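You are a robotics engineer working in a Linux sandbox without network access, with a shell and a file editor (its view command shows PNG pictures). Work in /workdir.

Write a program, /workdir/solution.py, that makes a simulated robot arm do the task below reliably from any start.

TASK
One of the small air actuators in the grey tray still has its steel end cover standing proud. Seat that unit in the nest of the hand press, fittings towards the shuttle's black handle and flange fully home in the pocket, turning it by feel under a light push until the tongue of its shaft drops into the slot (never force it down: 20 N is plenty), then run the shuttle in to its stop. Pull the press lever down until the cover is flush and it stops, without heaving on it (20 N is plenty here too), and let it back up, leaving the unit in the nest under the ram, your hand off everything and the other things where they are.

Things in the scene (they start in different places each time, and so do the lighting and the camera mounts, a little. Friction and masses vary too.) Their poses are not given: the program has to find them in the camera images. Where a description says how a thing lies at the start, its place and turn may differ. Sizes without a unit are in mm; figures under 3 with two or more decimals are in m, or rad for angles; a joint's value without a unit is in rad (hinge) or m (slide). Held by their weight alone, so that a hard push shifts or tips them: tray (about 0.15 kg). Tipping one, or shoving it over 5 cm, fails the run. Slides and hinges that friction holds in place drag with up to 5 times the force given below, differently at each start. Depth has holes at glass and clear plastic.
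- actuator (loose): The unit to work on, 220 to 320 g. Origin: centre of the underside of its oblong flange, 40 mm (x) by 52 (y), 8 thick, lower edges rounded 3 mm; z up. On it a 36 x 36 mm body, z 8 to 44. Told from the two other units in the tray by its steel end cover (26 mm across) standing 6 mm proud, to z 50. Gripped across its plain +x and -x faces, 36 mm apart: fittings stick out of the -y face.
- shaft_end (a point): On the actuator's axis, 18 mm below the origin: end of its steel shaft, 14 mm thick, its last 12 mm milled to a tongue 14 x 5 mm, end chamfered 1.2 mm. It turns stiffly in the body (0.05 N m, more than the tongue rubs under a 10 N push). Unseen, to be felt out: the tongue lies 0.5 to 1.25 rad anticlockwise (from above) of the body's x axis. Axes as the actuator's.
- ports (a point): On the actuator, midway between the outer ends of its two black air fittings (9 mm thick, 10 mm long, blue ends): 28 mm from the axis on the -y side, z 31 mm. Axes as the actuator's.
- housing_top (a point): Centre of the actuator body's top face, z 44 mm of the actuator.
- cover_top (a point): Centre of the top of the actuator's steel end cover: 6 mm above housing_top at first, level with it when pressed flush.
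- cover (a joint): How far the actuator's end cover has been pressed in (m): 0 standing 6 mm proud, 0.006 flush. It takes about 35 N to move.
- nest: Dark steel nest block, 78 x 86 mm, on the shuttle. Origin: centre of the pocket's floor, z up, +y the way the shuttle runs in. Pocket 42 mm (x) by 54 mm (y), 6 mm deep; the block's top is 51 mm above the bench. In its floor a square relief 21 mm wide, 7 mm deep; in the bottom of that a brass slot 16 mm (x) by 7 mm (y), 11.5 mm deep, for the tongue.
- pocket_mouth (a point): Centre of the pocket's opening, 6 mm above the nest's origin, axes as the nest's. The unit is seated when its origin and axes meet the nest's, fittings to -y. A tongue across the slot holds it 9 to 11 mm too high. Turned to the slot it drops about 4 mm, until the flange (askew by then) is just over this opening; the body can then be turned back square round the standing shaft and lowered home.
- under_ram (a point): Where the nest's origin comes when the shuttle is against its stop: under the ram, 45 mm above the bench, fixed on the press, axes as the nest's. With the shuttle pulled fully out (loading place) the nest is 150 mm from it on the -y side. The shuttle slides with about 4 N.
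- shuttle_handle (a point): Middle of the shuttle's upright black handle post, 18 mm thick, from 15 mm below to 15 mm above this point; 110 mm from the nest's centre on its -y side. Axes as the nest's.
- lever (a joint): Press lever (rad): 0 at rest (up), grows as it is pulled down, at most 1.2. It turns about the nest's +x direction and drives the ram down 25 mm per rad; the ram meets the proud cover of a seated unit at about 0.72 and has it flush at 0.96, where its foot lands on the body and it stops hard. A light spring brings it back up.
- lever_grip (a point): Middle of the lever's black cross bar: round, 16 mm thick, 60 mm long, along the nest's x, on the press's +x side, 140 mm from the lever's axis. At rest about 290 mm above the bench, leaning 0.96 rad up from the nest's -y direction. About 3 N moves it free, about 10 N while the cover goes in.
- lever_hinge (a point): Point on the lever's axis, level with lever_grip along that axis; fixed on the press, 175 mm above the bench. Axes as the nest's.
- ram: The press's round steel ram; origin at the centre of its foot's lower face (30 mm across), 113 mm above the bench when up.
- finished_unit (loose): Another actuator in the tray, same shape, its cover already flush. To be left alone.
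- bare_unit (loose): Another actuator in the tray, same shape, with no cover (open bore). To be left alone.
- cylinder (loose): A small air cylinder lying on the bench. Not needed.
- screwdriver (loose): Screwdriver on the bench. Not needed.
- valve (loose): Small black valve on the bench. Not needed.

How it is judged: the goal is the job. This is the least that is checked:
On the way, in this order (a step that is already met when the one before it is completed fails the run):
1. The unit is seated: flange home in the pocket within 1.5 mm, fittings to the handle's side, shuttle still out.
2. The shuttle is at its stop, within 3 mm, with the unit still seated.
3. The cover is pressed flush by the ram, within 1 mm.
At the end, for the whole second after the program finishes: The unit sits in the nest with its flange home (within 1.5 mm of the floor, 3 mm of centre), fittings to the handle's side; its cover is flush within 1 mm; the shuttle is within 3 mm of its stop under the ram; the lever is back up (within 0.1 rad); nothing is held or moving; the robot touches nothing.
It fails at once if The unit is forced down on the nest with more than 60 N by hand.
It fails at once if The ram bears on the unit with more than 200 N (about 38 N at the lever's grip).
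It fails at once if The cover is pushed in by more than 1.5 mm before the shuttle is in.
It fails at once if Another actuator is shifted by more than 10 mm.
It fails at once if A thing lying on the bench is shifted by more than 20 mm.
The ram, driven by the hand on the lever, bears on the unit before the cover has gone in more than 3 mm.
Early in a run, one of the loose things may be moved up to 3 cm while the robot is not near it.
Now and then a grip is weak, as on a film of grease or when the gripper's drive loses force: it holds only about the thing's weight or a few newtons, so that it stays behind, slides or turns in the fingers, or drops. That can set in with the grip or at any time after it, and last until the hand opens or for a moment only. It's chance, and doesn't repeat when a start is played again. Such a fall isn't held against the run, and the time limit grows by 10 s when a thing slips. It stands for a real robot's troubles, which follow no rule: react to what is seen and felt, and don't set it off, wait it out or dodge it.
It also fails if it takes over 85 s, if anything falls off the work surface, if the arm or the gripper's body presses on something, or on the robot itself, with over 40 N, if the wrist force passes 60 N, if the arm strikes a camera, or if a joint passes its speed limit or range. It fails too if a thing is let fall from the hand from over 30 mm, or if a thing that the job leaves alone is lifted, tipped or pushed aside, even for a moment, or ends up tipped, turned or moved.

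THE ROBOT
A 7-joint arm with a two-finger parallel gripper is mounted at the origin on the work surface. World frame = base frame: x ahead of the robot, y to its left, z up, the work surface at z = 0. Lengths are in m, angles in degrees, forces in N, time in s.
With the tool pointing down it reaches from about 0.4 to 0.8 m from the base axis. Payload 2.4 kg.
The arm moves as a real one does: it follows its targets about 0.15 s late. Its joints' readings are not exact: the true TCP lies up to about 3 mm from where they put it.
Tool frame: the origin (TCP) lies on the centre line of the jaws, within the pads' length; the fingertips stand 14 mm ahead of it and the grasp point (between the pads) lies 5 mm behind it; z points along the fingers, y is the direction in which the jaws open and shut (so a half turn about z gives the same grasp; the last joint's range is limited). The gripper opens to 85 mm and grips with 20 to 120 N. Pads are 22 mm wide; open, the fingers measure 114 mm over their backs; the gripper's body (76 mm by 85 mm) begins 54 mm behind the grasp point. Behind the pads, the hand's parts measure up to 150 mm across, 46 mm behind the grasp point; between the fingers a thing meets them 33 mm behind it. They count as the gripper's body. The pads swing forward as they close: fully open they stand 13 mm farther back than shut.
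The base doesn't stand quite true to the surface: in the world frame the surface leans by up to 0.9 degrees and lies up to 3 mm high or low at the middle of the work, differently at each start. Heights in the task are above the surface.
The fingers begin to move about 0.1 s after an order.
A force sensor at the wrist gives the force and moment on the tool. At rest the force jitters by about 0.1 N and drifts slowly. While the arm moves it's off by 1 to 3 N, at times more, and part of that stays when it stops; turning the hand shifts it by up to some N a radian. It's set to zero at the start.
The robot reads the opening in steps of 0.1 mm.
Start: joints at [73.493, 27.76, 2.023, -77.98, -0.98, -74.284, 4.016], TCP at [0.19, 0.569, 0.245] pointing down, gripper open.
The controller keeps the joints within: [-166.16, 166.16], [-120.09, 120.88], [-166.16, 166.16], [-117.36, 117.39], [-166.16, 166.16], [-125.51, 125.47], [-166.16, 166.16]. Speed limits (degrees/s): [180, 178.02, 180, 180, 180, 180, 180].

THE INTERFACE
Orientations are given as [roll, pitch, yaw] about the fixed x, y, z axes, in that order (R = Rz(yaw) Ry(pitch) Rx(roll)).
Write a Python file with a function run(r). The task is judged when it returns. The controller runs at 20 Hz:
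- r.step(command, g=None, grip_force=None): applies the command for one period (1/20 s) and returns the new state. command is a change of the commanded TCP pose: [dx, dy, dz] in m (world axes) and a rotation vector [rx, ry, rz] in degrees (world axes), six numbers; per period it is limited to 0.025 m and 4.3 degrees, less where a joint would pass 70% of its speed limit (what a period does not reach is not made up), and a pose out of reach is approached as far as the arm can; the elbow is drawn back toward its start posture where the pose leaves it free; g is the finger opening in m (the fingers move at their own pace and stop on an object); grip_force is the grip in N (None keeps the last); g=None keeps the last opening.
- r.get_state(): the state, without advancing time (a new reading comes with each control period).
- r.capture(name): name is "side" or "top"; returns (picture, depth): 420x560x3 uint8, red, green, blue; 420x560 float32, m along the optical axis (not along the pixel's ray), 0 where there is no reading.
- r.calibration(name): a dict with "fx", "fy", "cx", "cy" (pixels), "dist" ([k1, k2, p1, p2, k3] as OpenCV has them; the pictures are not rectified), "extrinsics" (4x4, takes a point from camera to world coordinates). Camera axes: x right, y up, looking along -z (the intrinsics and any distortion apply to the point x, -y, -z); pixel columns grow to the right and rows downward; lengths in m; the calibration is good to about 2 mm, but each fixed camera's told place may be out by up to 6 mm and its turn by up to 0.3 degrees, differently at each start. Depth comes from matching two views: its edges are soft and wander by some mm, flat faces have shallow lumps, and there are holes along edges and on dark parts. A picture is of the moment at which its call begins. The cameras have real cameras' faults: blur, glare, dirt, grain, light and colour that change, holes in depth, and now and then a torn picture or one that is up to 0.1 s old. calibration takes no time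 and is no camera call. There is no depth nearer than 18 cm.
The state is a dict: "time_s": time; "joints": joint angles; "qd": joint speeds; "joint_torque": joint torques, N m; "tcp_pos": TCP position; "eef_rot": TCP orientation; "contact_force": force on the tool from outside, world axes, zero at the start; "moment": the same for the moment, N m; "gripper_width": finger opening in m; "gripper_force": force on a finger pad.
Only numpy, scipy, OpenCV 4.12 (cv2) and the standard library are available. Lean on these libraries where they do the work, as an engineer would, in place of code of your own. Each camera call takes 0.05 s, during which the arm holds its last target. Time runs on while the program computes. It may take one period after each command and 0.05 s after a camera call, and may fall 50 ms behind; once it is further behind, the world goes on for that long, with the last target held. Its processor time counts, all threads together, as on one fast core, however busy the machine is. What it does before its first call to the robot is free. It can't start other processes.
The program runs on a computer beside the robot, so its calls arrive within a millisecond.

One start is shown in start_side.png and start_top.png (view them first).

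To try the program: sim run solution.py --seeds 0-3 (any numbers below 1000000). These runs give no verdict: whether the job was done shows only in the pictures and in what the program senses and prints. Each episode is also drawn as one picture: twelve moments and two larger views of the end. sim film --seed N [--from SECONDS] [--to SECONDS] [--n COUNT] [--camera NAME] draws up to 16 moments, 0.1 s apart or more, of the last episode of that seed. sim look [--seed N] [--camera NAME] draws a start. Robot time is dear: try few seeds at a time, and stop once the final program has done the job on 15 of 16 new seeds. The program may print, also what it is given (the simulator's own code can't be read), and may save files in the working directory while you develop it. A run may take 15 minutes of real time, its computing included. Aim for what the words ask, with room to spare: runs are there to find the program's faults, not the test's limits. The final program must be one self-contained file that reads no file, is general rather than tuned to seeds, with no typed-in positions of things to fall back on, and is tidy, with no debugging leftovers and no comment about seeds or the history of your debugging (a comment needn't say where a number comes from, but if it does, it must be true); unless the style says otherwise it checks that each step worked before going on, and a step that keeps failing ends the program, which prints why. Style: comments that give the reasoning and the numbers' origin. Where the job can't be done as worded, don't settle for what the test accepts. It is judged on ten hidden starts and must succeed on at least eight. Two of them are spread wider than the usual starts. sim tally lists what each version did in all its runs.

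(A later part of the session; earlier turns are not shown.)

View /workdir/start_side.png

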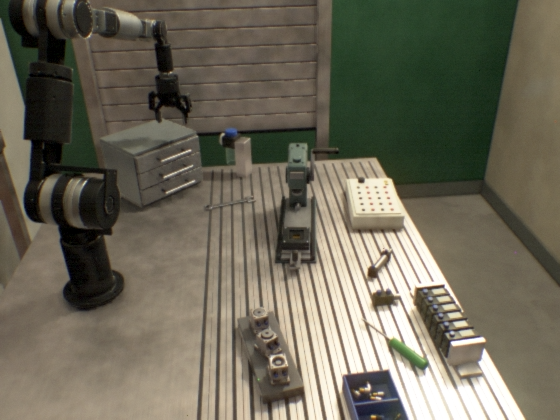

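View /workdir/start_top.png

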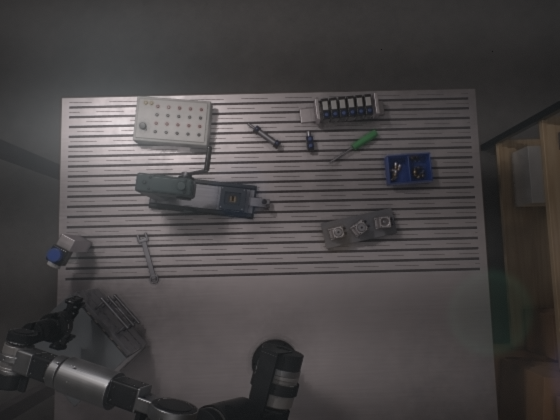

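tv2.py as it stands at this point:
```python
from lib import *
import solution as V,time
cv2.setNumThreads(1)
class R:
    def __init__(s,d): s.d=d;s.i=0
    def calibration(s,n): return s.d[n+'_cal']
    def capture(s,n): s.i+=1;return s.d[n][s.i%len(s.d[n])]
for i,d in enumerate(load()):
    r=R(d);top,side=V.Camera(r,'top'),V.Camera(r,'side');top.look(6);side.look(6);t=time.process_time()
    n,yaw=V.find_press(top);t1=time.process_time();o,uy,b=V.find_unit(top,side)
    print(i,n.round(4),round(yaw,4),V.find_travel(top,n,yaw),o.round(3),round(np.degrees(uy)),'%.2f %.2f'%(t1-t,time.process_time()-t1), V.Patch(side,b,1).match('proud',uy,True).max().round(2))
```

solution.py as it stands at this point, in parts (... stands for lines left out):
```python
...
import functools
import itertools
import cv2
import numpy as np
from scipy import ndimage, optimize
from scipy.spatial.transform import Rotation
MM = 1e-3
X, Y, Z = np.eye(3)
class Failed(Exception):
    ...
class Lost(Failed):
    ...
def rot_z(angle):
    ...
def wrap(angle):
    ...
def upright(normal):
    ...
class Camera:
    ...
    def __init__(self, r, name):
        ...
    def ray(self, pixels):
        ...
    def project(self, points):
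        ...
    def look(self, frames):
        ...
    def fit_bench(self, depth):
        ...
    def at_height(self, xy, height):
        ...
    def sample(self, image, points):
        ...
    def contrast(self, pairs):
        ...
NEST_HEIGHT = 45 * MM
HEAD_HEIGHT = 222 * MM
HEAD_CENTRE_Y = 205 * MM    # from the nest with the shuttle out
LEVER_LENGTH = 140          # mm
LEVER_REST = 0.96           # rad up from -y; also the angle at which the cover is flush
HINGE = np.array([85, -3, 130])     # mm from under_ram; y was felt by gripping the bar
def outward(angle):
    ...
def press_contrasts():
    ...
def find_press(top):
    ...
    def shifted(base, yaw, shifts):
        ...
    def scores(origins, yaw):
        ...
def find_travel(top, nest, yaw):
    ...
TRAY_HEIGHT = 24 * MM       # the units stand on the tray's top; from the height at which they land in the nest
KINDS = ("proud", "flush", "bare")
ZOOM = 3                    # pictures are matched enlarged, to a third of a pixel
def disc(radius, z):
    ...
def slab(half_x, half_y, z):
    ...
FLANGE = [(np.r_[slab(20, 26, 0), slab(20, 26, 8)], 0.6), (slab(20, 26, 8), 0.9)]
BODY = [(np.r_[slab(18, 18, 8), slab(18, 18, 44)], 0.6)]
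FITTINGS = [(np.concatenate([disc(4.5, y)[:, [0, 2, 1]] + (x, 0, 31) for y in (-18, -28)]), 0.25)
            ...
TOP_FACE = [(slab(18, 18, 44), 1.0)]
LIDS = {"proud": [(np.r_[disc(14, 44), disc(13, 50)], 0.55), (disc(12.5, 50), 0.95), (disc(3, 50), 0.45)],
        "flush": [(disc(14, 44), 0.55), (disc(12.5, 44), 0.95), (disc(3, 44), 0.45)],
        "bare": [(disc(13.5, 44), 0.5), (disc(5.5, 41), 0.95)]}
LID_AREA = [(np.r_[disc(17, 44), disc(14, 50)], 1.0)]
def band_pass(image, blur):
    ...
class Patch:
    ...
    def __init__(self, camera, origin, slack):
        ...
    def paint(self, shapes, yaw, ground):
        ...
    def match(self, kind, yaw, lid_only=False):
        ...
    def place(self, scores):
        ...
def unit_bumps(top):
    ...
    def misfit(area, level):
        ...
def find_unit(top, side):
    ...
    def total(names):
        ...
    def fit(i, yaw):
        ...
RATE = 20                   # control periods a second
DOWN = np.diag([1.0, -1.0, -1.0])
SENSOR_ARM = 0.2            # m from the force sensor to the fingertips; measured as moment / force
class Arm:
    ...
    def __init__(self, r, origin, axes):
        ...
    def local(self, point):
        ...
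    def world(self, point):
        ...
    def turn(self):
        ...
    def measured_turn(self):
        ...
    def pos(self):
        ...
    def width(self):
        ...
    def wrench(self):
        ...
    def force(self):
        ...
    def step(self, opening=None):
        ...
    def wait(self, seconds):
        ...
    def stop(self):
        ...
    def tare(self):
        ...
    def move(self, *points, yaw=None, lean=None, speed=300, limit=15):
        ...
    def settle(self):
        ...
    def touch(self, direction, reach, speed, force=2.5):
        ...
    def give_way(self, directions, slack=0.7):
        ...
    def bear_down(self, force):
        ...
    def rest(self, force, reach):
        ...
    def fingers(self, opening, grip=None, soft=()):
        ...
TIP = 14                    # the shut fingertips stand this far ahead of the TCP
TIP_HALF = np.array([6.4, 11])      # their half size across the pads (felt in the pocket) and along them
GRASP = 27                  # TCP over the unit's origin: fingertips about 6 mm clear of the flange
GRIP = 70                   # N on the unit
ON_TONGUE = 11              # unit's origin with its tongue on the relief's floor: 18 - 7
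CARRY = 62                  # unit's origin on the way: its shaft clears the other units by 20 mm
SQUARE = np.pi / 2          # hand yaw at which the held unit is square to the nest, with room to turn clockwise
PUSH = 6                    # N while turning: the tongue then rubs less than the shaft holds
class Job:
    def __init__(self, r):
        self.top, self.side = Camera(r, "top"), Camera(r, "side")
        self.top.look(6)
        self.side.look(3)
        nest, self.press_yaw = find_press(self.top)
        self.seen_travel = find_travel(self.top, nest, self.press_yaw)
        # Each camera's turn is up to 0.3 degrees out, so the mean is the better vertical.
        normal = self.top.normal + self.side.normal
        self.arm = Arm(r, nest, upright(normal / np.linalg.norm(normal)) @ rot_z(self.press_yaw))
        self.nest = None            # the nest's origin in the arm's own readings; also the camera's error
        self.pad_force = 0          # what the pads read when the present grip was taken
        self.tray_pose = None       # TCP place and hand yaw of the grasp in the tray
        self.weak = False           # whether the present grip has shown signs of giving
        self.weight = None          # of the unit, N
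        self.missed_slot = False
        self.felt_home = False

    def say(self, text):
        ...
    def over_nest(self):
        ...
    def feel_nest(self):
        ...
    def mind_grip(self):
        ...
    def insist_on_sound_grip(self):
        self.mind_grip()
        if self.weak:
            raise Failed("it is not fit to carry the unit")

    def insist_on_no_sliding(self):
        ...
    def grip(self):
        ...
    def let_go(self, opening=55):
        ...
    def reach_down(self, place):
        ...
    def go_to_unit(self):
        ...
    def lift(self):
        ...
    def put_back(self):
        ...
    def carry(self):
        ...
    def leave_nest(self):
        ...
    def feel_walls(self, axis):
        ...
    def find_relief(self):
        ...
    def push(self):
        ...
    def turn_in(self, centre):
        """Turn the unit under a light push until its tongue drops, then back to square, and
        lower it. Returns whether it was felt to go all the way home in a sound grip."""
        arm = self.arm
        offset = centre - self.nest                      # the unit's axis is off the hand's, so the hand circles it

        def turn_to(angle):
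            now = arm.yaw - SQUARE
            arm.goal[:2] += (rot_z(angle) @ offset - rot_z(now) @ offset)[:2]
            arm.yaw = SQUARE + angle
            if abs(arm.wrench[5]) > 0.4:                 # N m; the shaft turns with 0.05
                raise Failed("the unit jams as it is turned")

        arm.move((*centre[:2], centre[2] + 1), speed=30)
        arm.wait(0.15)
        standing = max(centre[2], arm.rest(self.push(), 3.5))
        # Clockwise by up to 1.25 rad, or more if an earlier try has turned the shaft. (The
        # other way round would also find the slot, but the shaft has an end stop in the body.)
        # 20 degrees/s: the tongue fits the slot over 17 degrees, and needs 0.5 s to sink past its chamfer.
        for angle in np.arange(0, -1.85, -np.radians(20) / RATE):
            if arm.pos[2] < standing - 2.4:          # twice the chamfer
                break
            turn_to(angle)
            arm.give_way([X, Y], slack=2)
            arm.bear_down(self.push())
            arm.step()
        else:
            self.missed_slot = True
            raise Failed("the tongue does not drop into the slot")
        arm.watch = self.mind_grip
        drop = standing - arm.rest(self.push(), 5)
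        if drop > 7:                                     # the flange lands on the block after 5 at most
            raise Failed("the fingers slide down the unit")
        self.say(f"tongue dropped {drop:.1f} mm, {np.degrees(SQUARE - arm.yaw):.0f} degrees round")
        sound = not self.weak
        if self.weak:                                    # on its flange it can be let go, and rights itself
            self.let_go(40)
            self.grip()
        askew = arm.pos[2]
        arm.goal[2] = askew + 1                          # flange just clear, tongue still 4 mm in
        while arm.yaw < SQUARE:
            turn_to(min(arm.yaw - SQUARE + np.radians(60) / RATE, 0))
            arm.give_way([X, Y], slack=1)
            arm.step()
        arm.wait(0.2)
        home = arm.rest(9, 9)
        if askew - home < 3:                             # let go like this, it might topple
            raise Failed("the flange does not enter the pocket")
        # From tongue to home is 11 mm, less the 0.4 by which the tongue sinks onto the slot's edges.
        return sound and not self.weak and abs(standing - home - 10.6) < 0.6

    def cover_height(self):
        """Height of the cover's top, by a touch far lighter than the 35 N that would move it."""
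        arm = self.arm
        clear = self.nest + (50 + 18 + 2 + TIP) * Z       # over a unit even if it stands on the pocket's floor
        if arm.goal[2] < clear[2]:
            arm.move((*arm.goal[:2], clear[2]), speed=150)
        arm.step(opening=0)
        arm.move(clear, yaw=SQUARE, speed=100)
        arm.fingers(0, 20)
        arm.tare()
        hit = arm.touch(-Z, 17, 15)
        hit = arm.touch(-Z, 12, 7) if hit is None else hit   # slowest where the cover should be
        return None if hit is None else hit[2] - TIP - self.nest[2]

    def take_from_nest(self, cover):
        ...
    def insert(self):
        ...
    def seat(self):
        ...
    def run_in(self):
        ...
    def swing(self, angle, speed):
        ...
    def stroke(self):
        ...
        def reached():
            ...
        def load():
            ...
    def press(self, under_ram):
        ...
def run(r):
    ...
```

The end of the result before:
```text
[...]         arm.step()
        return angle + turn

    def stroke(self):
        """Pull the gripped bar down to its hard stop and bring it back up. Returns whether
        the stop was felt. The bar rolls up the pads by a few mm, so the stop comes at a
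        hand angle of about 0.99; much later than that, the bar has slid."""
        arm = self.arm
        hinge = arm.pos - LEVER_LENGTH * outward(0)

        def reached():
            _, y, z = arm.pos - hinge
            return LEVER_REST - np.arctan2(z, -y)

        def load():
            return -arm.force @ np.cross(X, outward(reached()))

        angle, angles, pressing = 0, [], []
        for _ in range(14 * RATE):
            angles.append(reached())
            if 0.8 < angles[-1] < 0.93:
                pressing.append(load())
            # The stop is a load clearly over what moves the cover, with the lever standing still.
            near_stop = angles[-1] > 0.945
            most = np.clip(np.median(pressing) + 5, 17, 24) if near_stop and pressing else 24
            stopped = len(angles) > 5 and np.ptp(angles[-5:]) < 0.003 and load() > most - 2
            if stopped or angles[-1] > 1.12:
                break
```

```bash
cd /workdir && sed -n 1000,1062p solution.py; sim tally 2>&1 | tail -20
```

```text
                break
            # Slow before the ram meets the cover, and slower before the stop, lest the lag heave on it.
            speed = 5 if near_stop else 25 if angles[-1] > 0.58 else 80
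            angle = self.swing(angle, min(speed, 3 * (most - load())))
        force, end = load(), reached()
        for _ in range(4 * RATE):
            # A hard pull upwards is the lever at its upper stop with the bar slid in the pads.
            if angle < 0.02 or (angle < 0.4 and load() < -12):
                break
            angle = self.swing(angle, -90 if angle > 0.15 else -45)
        arm.wait(0.25)
        if stopped and end < 0.94:
            raise Failed(f"the lever stops at {end:.2f} rad, short of flush")
        self.say(f"lever {'stopped' if stopped else 'not stopped'} at {end:.2f} rad under {force:.0f} N")
        return stopped

    def press(self, under_ram):
        arm = self.arm
        bar = under_ram + HINGE + LEVER_LENGTH * outward(0)
        # Upright, the hand reaches 0.76 m at this height. Leaning in along the bar, the wrist
        # (0.3 m up the hand) stays nearer, and the pads still lie flat on the bar.
        reach = np.linalg.norm(arm.world(bar)[:2])
        lean = -Y * np.clip((reach - 0.72) / 0.3, 0, 0.3)
        up = Rotation.from_rotvec(lean).apply(Z)
        arm.step(opening=50)
        arm.move(arm.goal + (0, -30, 60), bar + (-85, -110, 35), bar + 35 * up, yaw=0, lean=lean)
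        flush = False
        for _ in range(4):
            arm.settle()
            arm.tare()
            arm.move(bar - 5 * up, speed=70, limit=6)
            arm.settle()
            # A light grip: the bar has to turn between the pads, and their friction adds to the pull.
            arm.fingers(0, 28, soft=[Y])
            if not 12 < arm.width < 19:
                arm.fingers(50)
                raise Failed("the lever's bar is not at its place")
            flush = flush or self.stroke()
            # The bar is between the fingers, so it is up if they are: 8 mm in y is 0.07 rad.
            is_up = arm.width > 12 and abs(arm.pos[1] - bar[1]) < 8
            arm.fingers(50)
            if flush and is_up:
                arm.move(bar + 35 * up, speed=150)
                arm.settle()
                return
            self.say("the bar has slid in the fingers; gripping it again")
        raise Failed("the lever could not be pulled to its stop")


def run(r):
    cv2.setNumThreads(1)
    job = None
    try:
        job = Job(r)
        job.feel_nest()
        job.seat()
        job.press(job.run_in())
        job.say("done: the cover is flush and the lever is back up")
    except Failed as trouble:
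        print(f"Stopped: {trouble}.")
        if job:
            job.arm.watch = None
            job.arm.stop()
versions 1-10: 62 runs
version 11, i3.py: 1 runs, on seeds 42; peak wrist force 21 N, highest fall 0 mm, largest shift of a thing to be left alone 0 mm
version 12, i4.py: 1 runs, on seeds 44; peak wrist force 21 N, highest fall 0 mm, largest shift of a thing to be left alone 0 mm
version 13, i1.py: 1 runs, on seeds 40; peak wrist force 23 N, highest fall 1 mm, largest shift of a thing to be left alone 0 mm
version 14, i2.py: 1 runs, on seeds 41; peak wrist force 27 N, highest fall 0 mm, largest shift of a thing to be left alone 0 mm
version 15, j3.py: 1 runs, on seeds 47; peak wrist force 2 N, highest fall 0 mm, largest shift of a thing to be left alone 0 mm
version 16, j1.py: 1 runs, on seeds 45; peak wrist force 52 N, highest fall 0 mm, largest shift of a thing to be left alone 0 mm
version 17, j2.py: 1 runs, on seeds 46; peak wrist force 21 N, highest fall 2 mm, largest shift of a thing to be left alone 0 mm
version 18, j3.py: 1 runs, on seeds 47; peak wrist force 2 N, highest fall 0 mm, largest shift of a thing to be left alone 0 mm
version 19, j1.py: 1 runs, on seeds 45; peak wrist force 24 N, highest fall 0 mm, largest shift of a thing to be left alone 0 mm
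version 20, dev.py: 2 runs, on seeds 28-29; peak wrist force 23 N, highest fall 0 mm, largest shift of a thing to be left alone 0 mm
version 21, j2.py: 1 runs, on seeds 46; peak wrist force 21 N, highest fall 1 mm, largest shift of a thing to be left alone 0 mm
version 22, k.py: 4 runs, on seeds 50-53; peak wrist force 27 N, highest fall 0 mm, largest shift of a thing to be left alone 0 mm
The program as it stands hasn't run.
```

```bash
cd /workdir && python3 - <<'E'
s=open('solution.py').read()
def rep(a,b):
    global s
    assert s.count(a)==1,a
    s=s.replace(a,b)
rep("        self.missed_slot = False\n        self.felt_home = False\n",
    "        self.missed_slot = False    # whether a whole sweep has gone by without the tongue dropping\n        self.felt_home = False      # whether the unit was felt all the way down in a sound grip\n")
rep("standing - 2.4:          # twice","standing - 2.4:              # twice")
rep("TIP) * Z       # over a unit","TIP) * Z      # over a unit")
rep("# From tongue to home is 11 mm, less the 0.4 by which the tongue sinks onto the slot's edges.",
    "# From standing on the tongue to home is 11 mm by the drawing; the arm measures 10.6.")
rep('"it is not fit to carry the unit"','"the grip is too weak to carry the unit"')
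open('solution.py','w').write(s)
E
python3 -m pyflakes solution.py 2>&1 | head; python3 -c "import solution"; awk 'length>120' solution.py | wc -l
sim run solution.py --seeds 100-103
```

```text
0
seed 100: ran (51.73 s, 0.38 s of it while the program computed)
  peaks (forces smoothed over 0.04 s; joint_speed as a share of its limit): {'wrist_N': 21.75, 'joint_speed': 0.36}
  printed:
     10.5 s  nest felt, 8.6 mm from where it was seen
     13.8 s  unit found, 452 mm from the nest
     17.9 s  unit lifted, 3.0 N
     28.5 s  tongue dropped 4.6 mm, 51 degrees round
     31.9 s  unit seated
     38.4 s  shuttle at its stop after 150.2 mm (151.0 by the camera)
     49.1 s  lever stopped at 1.00 rad under 19 N
     50.4 s  done: the cover is flush and the lever is back up
seed 101: ran (50.26 s, 0.36 s of it while the program computed)
  peaks (forces smoothed over 0.04 s; joint_speed as a share of its limit): {'wrist_N': 19.92, 'joint_speed': 0.44}
  printed:
     11.1 s  nest felt, 2.7 mm from where it was seen
     13.9 s  unit found, 288 mm from the nest
     17.6 s  unit lifted, 2.8 N
     27.8 s  tongue dropped 4.5 mm, 42 degrees round
     31.3 s  unit seated
     37.4 s  shuttle at its stop after 140.9 mm (143.5 by the camera)
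     47.6 s  lever stopped at 0.98 rad under 18 N
     49.0 s  done: the cover is flush and the lever is back up
seed 102: ran (50.46 s, 0.21 s of it while the program computed)
  peaks (forces smoothed over 0.04 s; joint_speed as a share of its limit): {'wrist_N': 22.38, 'joint_speed': 0.42}
  printed:
     11.2 s  nest felt, 9.0 mm from where it was seen
     14.1 s  unit found, 371 mm from the nest
     18.0 s  unit lifted, 2.6 N
     27.8 s  tongue dropped 4.5 mm, 38 degrees round
     31.1 s  unit seated
     37.3 s  shuttle at its stop after 149.3 mm (151.0 by the camera)
     47.9 s  lever stopped at 0.99 rad under 20 N
     49.2 s  done: the cover is flush and the lever is back up
seed 103: ran (50.27 s, 0.37 s of it while the program computed)
  peaks (forces smoothed over 0.04 s; joint_speed as a share of its limit): {'wrist_N': 22.82, 'joint_speed': 0.44}
  printed:
     11.9 s  nest felt, 14.3 mm from where it was seen
     14.4 s  unit found, 221 mm from the nest
     18.5 s  unit lifted, 2.6 N
     28.2 s  tongue dropped 4.6 mm, 44 degrees round
     31.4 s  unit seated
     37.7 s  shuttle at its stop after 137.8 mm (139.5 by the camera)
     47.6 s  lever stopped at 0.97 rad under 21 N
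     49.0 s  done: the cover is flush and the lever is back up
seed 100 drawn, picture: /workdir/pics/film_82_100.png
seed 101 drawn, picture: /workdir/pics/film_82_101.png
seed 102 drawn, picture: /workdir/pics/film_82_102.png
seed 103 drawn, picture: /workdir/pics/film_82_103.png
4 run
```

View /workdir/pics/film_82_103.png

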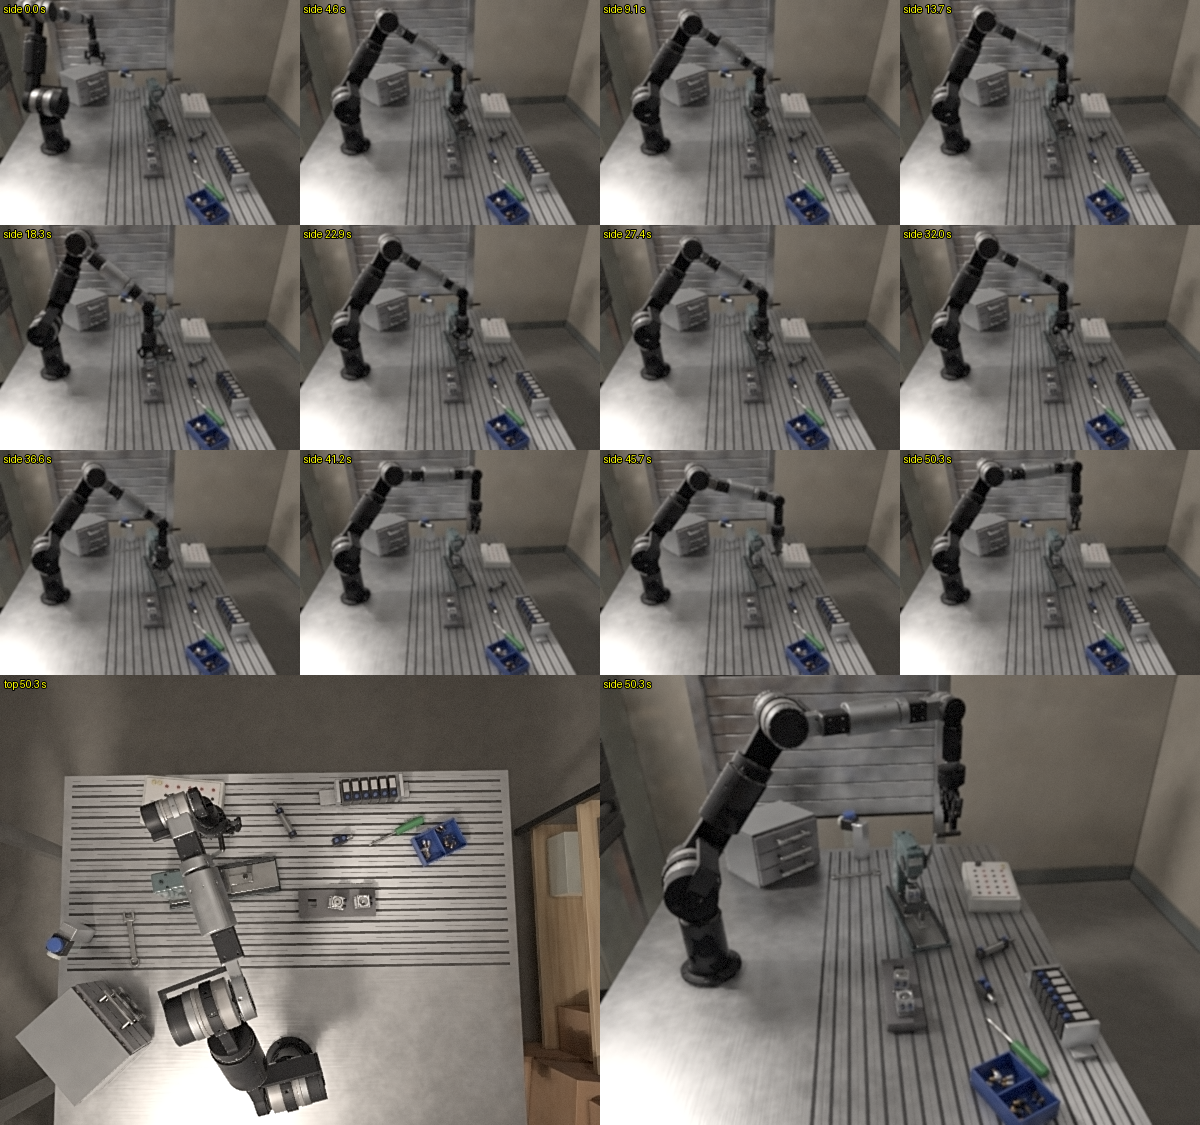

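```bash
cd /workdir && sim run solution.py --seeds 104-107 | grep -v drawn; sim run solution.py --seeds 108-111 | grep -v drawn
```

```text
seed 104: ran (51.76 s, 0.36 s of it while the program computed)
  peaks (forces smoothed over 0.04 s; joint_speed as a share of its limit): {'wrist_N': 20.17, 'joint_speed': 0.42}
  printed:
     11.3 s  nest felt, 8.0 mm from where it was seen
     14.6 s  unit found, 468 mm from the nest
     18.7 s  unit lifted, 2.7 N
     29.4 s  tongue dropped 4.5 mm, 41 degrees round
     32.6 s  unit seated
     38.6 s  shuttle at its stop after 136.4 mm (139.0 by the camera)
     49.2 s  lever stopped at 0.98 rad under 18 N
     50.5 s  done: the cover is flush and the lever is back up
seed 105: ran (52.02 s, 0.42 s of it while the program computed)
  peaks (forces smoothed over 0.04 s; joint_speed as a share of its limit): {'wrist_N': 22.9, 'joint_speed': 0.43}
  printed:
     11.5 s  nest felt, 15.9 mm from where it was seen
     15.0 s  unit found, 533 mm from the nest
     19.0 s  unit lifted, 3.1 N
     29.6 s  tongue dropped 4.8 mm, 48 degrees round
     33.0 s  unit seated
     39.1 s  shuttle at its stop after 137.8 mm (138.5 by the camera)
     49.4 s  lever stopped at 0.98 rad under 20 N
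     50.7 s  done: the cover is flush and the lever is back up
seed 106: ran (52.87 s, 0.37 s of it while the program computed)
  peaks (forces smoothed over 0.04 s; joint_speed as a share of its limit): {'wrist_N': 20.81, 'joint_speed': 0.43}
  printed:
     10.6 s  nest felt, 1.9 mm from where it was seen
     13.9 s  unit found, 481 mm from the nest
     18.0 s  unit lifted, 3.2 N
     29.0 s  tongue dropped 4.5 mm, 41 degrees round
     32.6 s  unit seated
     39.0 s  shuttle at its stop after 130.7 mm (131.5 by the camera)
     50.3 s  lever stopped at 0.98 rad under 18 N
     51.6 s  done: the cover is flush and the lever is back up
seed 107: ran (55.13 s, 0.28 s of it while the program computed)
  peaks (forces smoothed over 0.04 s; joint_speed as a share of its limit): {'wrist_N': 19.56, 'joint_speed': 0.45}
  printed:
     10.3 s  nest felt, 7.3 mm from where it was seen
     13.5 s  unit found, 403 mm from the nest
     17.5 s  unit lifted, 2.8 N
     18.5 s  the grip has gone weak
     28.7 s  tongue dropped 4.1 mm, 35 degrees round
     36.3 s  unit seated, its cover 50.0 mm over the pocket's floor
     41.9 s  shuttle at its stop after 143.6 mm (146.0 by the camera)
     52.5 s  lever stopped at 0.99 rad under 17 N
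     53.8 s  done: the cover is flush and the lever is back up
4 run
seed 108: ran (50.66 s, 0.36 s of it while the program computed)
  peaks (forces smoothed over 0.04 s; joint_speed as a share of its limit): {'wrist_N': 21.44, 'joint_speed': 0.42}
  printed:
     10.2 s  nest felt, 3.7 mm from where it was seen
     13.7 s  unit found, 511 mm from the nest
     17.9 s  unit lifted, 2.7 N
     28.4 s  tongue dropped 4.7 mm, 32 degrees round
     31.4 s  unit seated
     37.5 s  shuttle at its stop after 145.8 mm (148.5 by the camera)
     48.1 s  lever stopped at 0.98 rad under 19 N
     49.4 s  done: the cover is flush and the lever is back up
seed 109: ran (49.33 s, 0.28 s of it while the program computed)
  peaks (forces smoothed over 0.04 s; joint_speed as a share of its limit): {'wrist_N': 20.34, 'joint_speed': 0.42}
  printed:
      9.8 s  nest felt, 10.2 mm from where it was seen
     12.8 s  unit found, 345 mm from the nest
     16.9 s  unit lifted, 3.0 N
     27.0 s  tongue dropped 4.5 mm, 42 degrees round
     30.3 s  unit seated
     36.4 s  shuttle at its stop after 145.0 mm (148.0 by the camera)
     46.7 s  lever stopped at 0.98 rad under 18 N
     48.0 s  done: the cover is flush and the lever is back up
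seed 110: ran (51.38 s, 0.23 s of it while the program computed)
  peaks (forces smoothed over 0.04 s; joint_speed as a share of its limit): {'wrist_N': 20.95, 'joint_speed': 0.41}
  printed:
     11.0 s  nest felt, 14.3 mm from where it was seen
     13.7 s  unit found, 266 mm from the nest
     17.7 s  unit lifted, 2.5 N
     28.2 s  tongue dropped 4.8 mm, 61 degrees round
     31.9 s  unit seated
     38.1 s  shuttle at its stop after 143.8 mm (146.5 by the camera)
     48.8 s  lever stopped at 0.99 rad under 18 N
     50.1 s  done: the cover is flush and the lever is back up
seed 111: ran (50.63 s, 0.28 s of it while the program computed)
  peaks (forces smoothed over 0.04 s; joint_speed as a share of its limit): {'wrist_N': 21.55, 'joint_speed': 0.43}
  printed:
     10.6 s  nest felt, 5.9 mm from where it was seen
     13.8 s  unit found, 404 mm from the nest
     17.9 s  unit lifted, 2.6 N
     28.2 s  tongue dropped 4.3 mm, 41 degrees round
     31.4 s  unit seated
     37.6 s  shuttle at its stop after 149.6 mm (151.0 by the camera)
     48.0 s  lever stopped at 0.99 rad under 19 N
     49.3 s  done: the cover is flush and the lever is back up
4 run
```

```bash
cd /workdir && sim run solution.py --seeds 112-115; sim tally | tail -3
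```

```text
seed 112: ran (51.26 s, 0.31 s of it while the program computed)
  peaks (forces smoothed over 0.04 s; joint_speed as a share of its limit): {'wrist_N': 21.18, 'joint_speed': 0.4}
  printed:
     11.3 s  nest felt, 9.5 mm from where it was seen
     14.1 s  unit found, 264 mm from the nest
     18.5 s  unit lifted, 2.5 N
     28.7 s  tongue dropped 4.2 mm, 45 degrees round
     31.9 s  unit seated
     38.0 s  shuttle at its stop after 136.1 mm (138.0 by the camera)
     48.6 s  lever stopped at 0.99 rad under 17 N
     50.0 s  done: the cover is flush and the lever is back up
seed 113: ran (52.24 s, 0.34 s of it while the program computed)
  peaks (forces smoothed over 0.04 s; joint_speed as a share of its limit): {'wrist_N': 20.68, 'joint_speed': 0.44}
  printed:
     10.4 s  nest felt, 8.2 mm from where it was seen
     13.4 s  unit found, 390 mm from the nest
     17.5 s  unit lifted, 3.2 N
     28.5 s  tongue dropped 4.6 mm, 58 degrees round
     32.0 s  unit seated
     38.1 s  shuttle at its stop after 143.0 mm (146.0 by the camera)
     49.6 s  lever stopped at 0.98 rad under 19 N
     50.9 s  done: the cover is flush and the lever is back up
seed 114: ran (52.81 s, 0.36 s of it while the program computed)
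  peaks (forces smoothed over 0.04 s; joint_speed as a share of its limit): {'wrist_N': 19.19, 'joint_speed': 0.44}
  printed:
     10.8 s  nest felt, 7.7 mm from where it was seen
     14.2 s  unit found, 469 mm from the nest
     18.5 s  unit lifted, 3.1 N
     29.2 s  tongue dropped 4.6 mm, 39 degrees round
     32.5 s  unit seated
     38.7 s  shuttle at its stop after 148.4 mm (150.0 by the camera)
     50.2 s  lever stopped at 0.99 rad under 18 N
     51.5 s  done: the cover is flush and the lever is back up
seed 115: ran (52.3 s, 0.25 s of it while the program computed)
  peaks (forces smoothed over 0.04 s; joint_speed as a share of its limit): {'wrist_N': 21.23, 'joint_speed': 0.43}
  printed:
     10.8 s  nest felt, 2.2 mm from where it was seen
     14.6 s  unit found, 617 mm from the nest
     18.6 s  unit lifted, 2.8 N
     29.9 s  tongue dropped 4.8 mm, 51 degrees round
     33.4 s  unit seated
     39.5 s  shuttle at its stop after 143.5 mm (146.0 by the camera)
     49.6 s  lever stopped at 0.98 rad under 19 N
     51.0 s  done: the cover is flush and the lever is back up
seed 112 drawn, picture: /workdir/pics/film_94_112.png
seed 113 drawn, picture: /workdir/pics/film_94_113.png
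seed 114 drawn, picture: /workdir/pics/film_94_114.png
seed 115 drawn, picture: /workdir/pics/film_94_115.png
4 run
version 21, j2.py: 1 runs, on seeds 46; peak wrist force 21 N, highest fall 1 mm, largest shift of a thing to be left alone 0 mm
version 22, k.py: 4 runs, on seeds 50-53; peak wrist force 27 N, highest fall 0 mm, largest shift of a thing to be left alone 0 mm
version 23, solution.py as it stands: 16 runs, on seeds 100-115; peak wrist force 23 N, highest fall 0 mm, largest shift of a thing to be left alone 0 mm
```

```bash
cd /workdir && ls pics | grep -E '_(10[0-9]|11[0-5])\.png' ; python3 - <<'E'
import cv2,glob,numpy as np
tiles=[]
for s in range(100,116):
    f=sorted(glob.glob(f'/workdir/pics/film_*_{s}.png'))[-1]
    im=cv2.imread(f)[675:,600:]
    t=cv2.resize(im[110:400,200:490],(400,400),interpolation=cv2.INTER_CUBIC)
    cv2.putText(t,str(s),(5,22),0,0.7,(0,255,255),2)
    tiles.append(t)
cv2.imwrite('/workdir/pics/ends.png',np.vstack([np.hstack(tiles[i:i+4]) for i in range(0,16,4)]))
E
```

View /workdir/pics/ends.png

```text
film_82_100.png
film_82_101.png
film_82_102.png
film_82_103.png
film_86_104.png
film_86_105.png
film_86_106.png
film_86_107.png
film_90_108.png
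film_90_109.png
film_90_110.png
film_90_111.png
film_94_112.png
film_94_113.png
film_94_114.png
film_94_115.png
```

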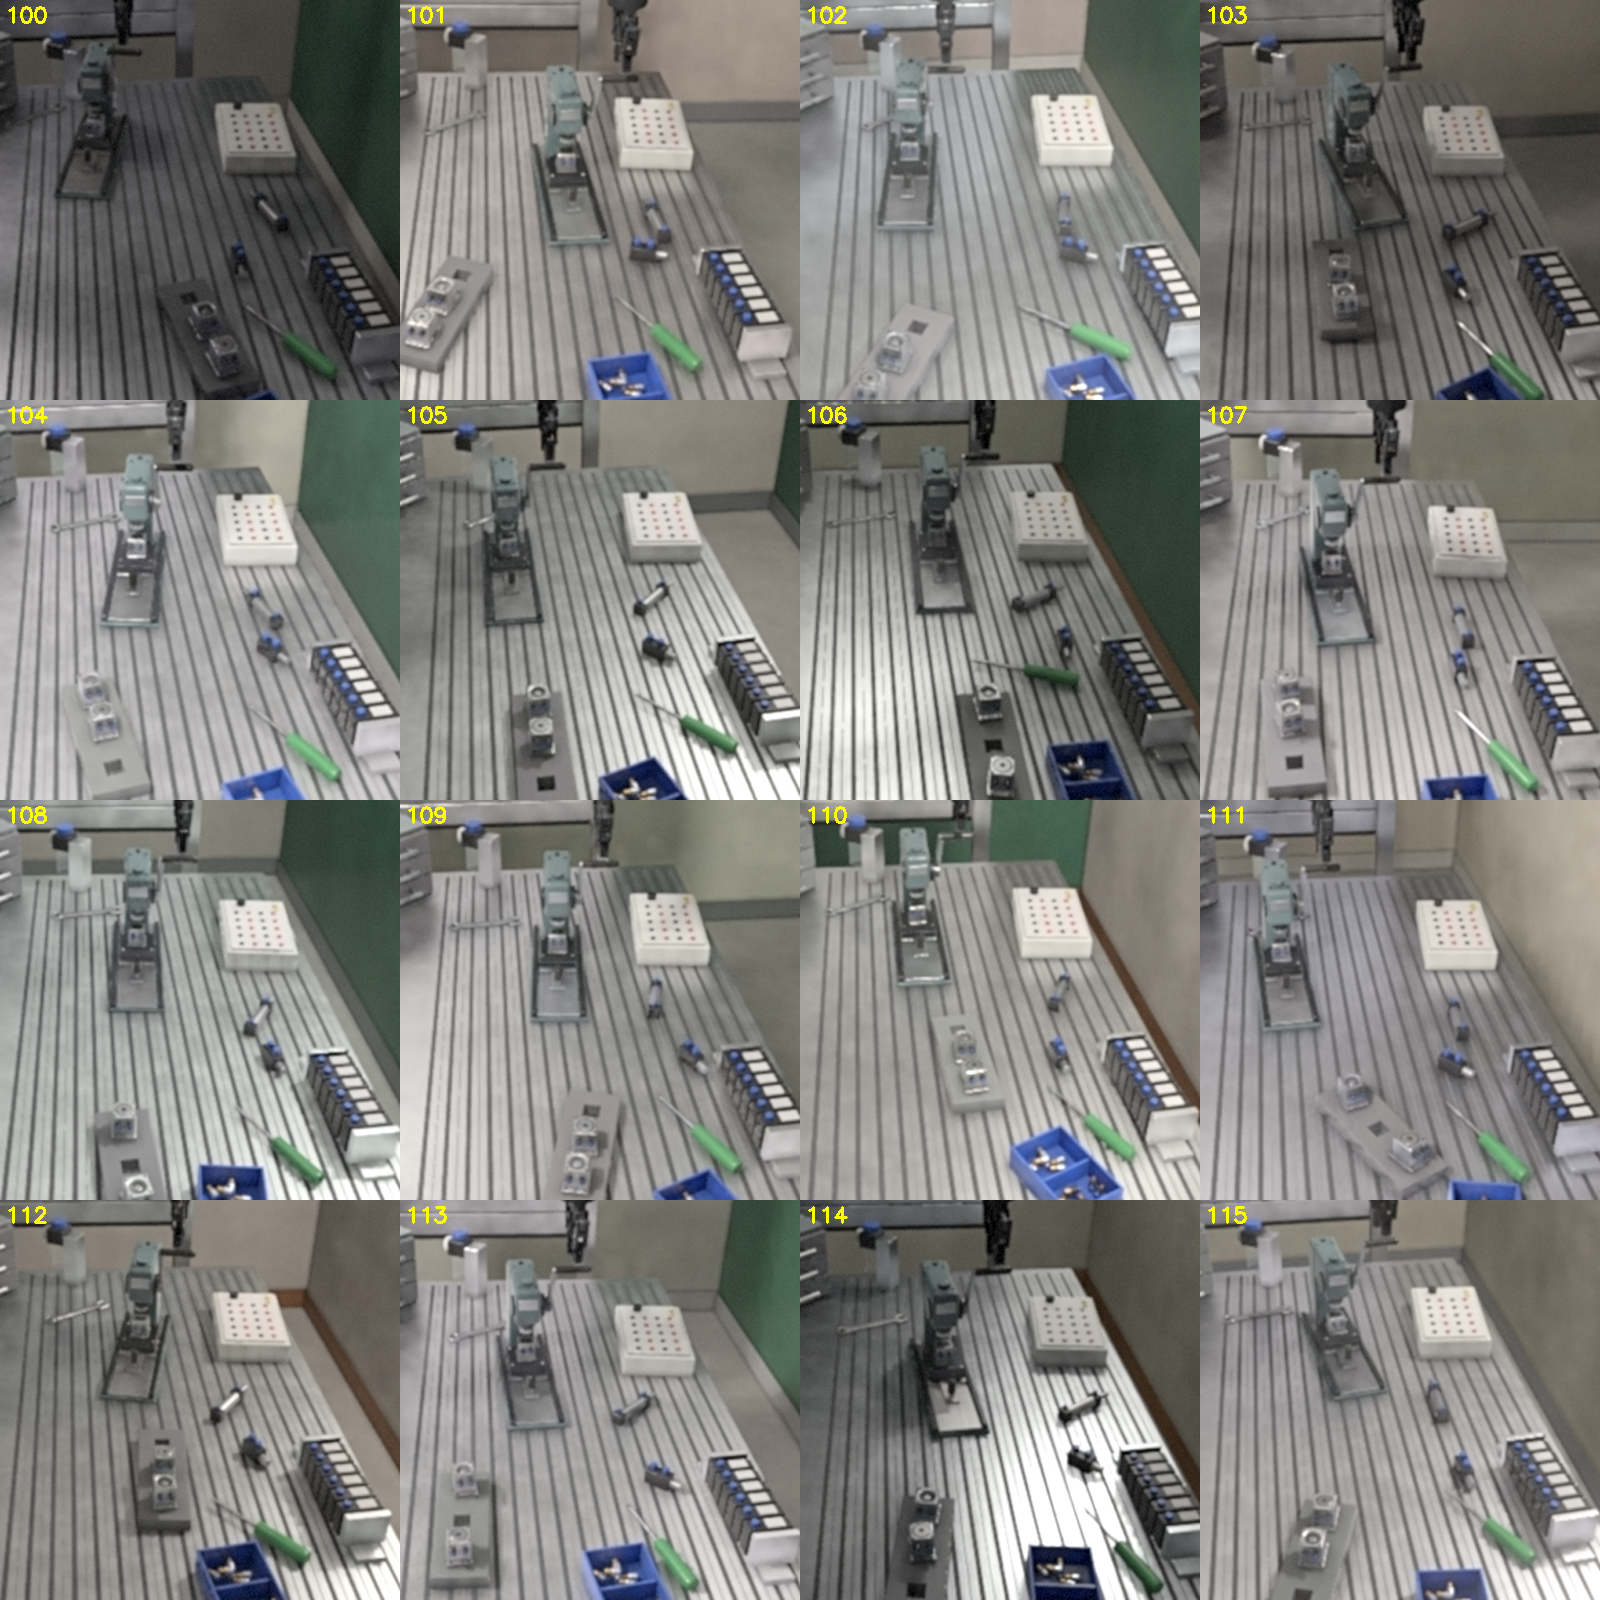

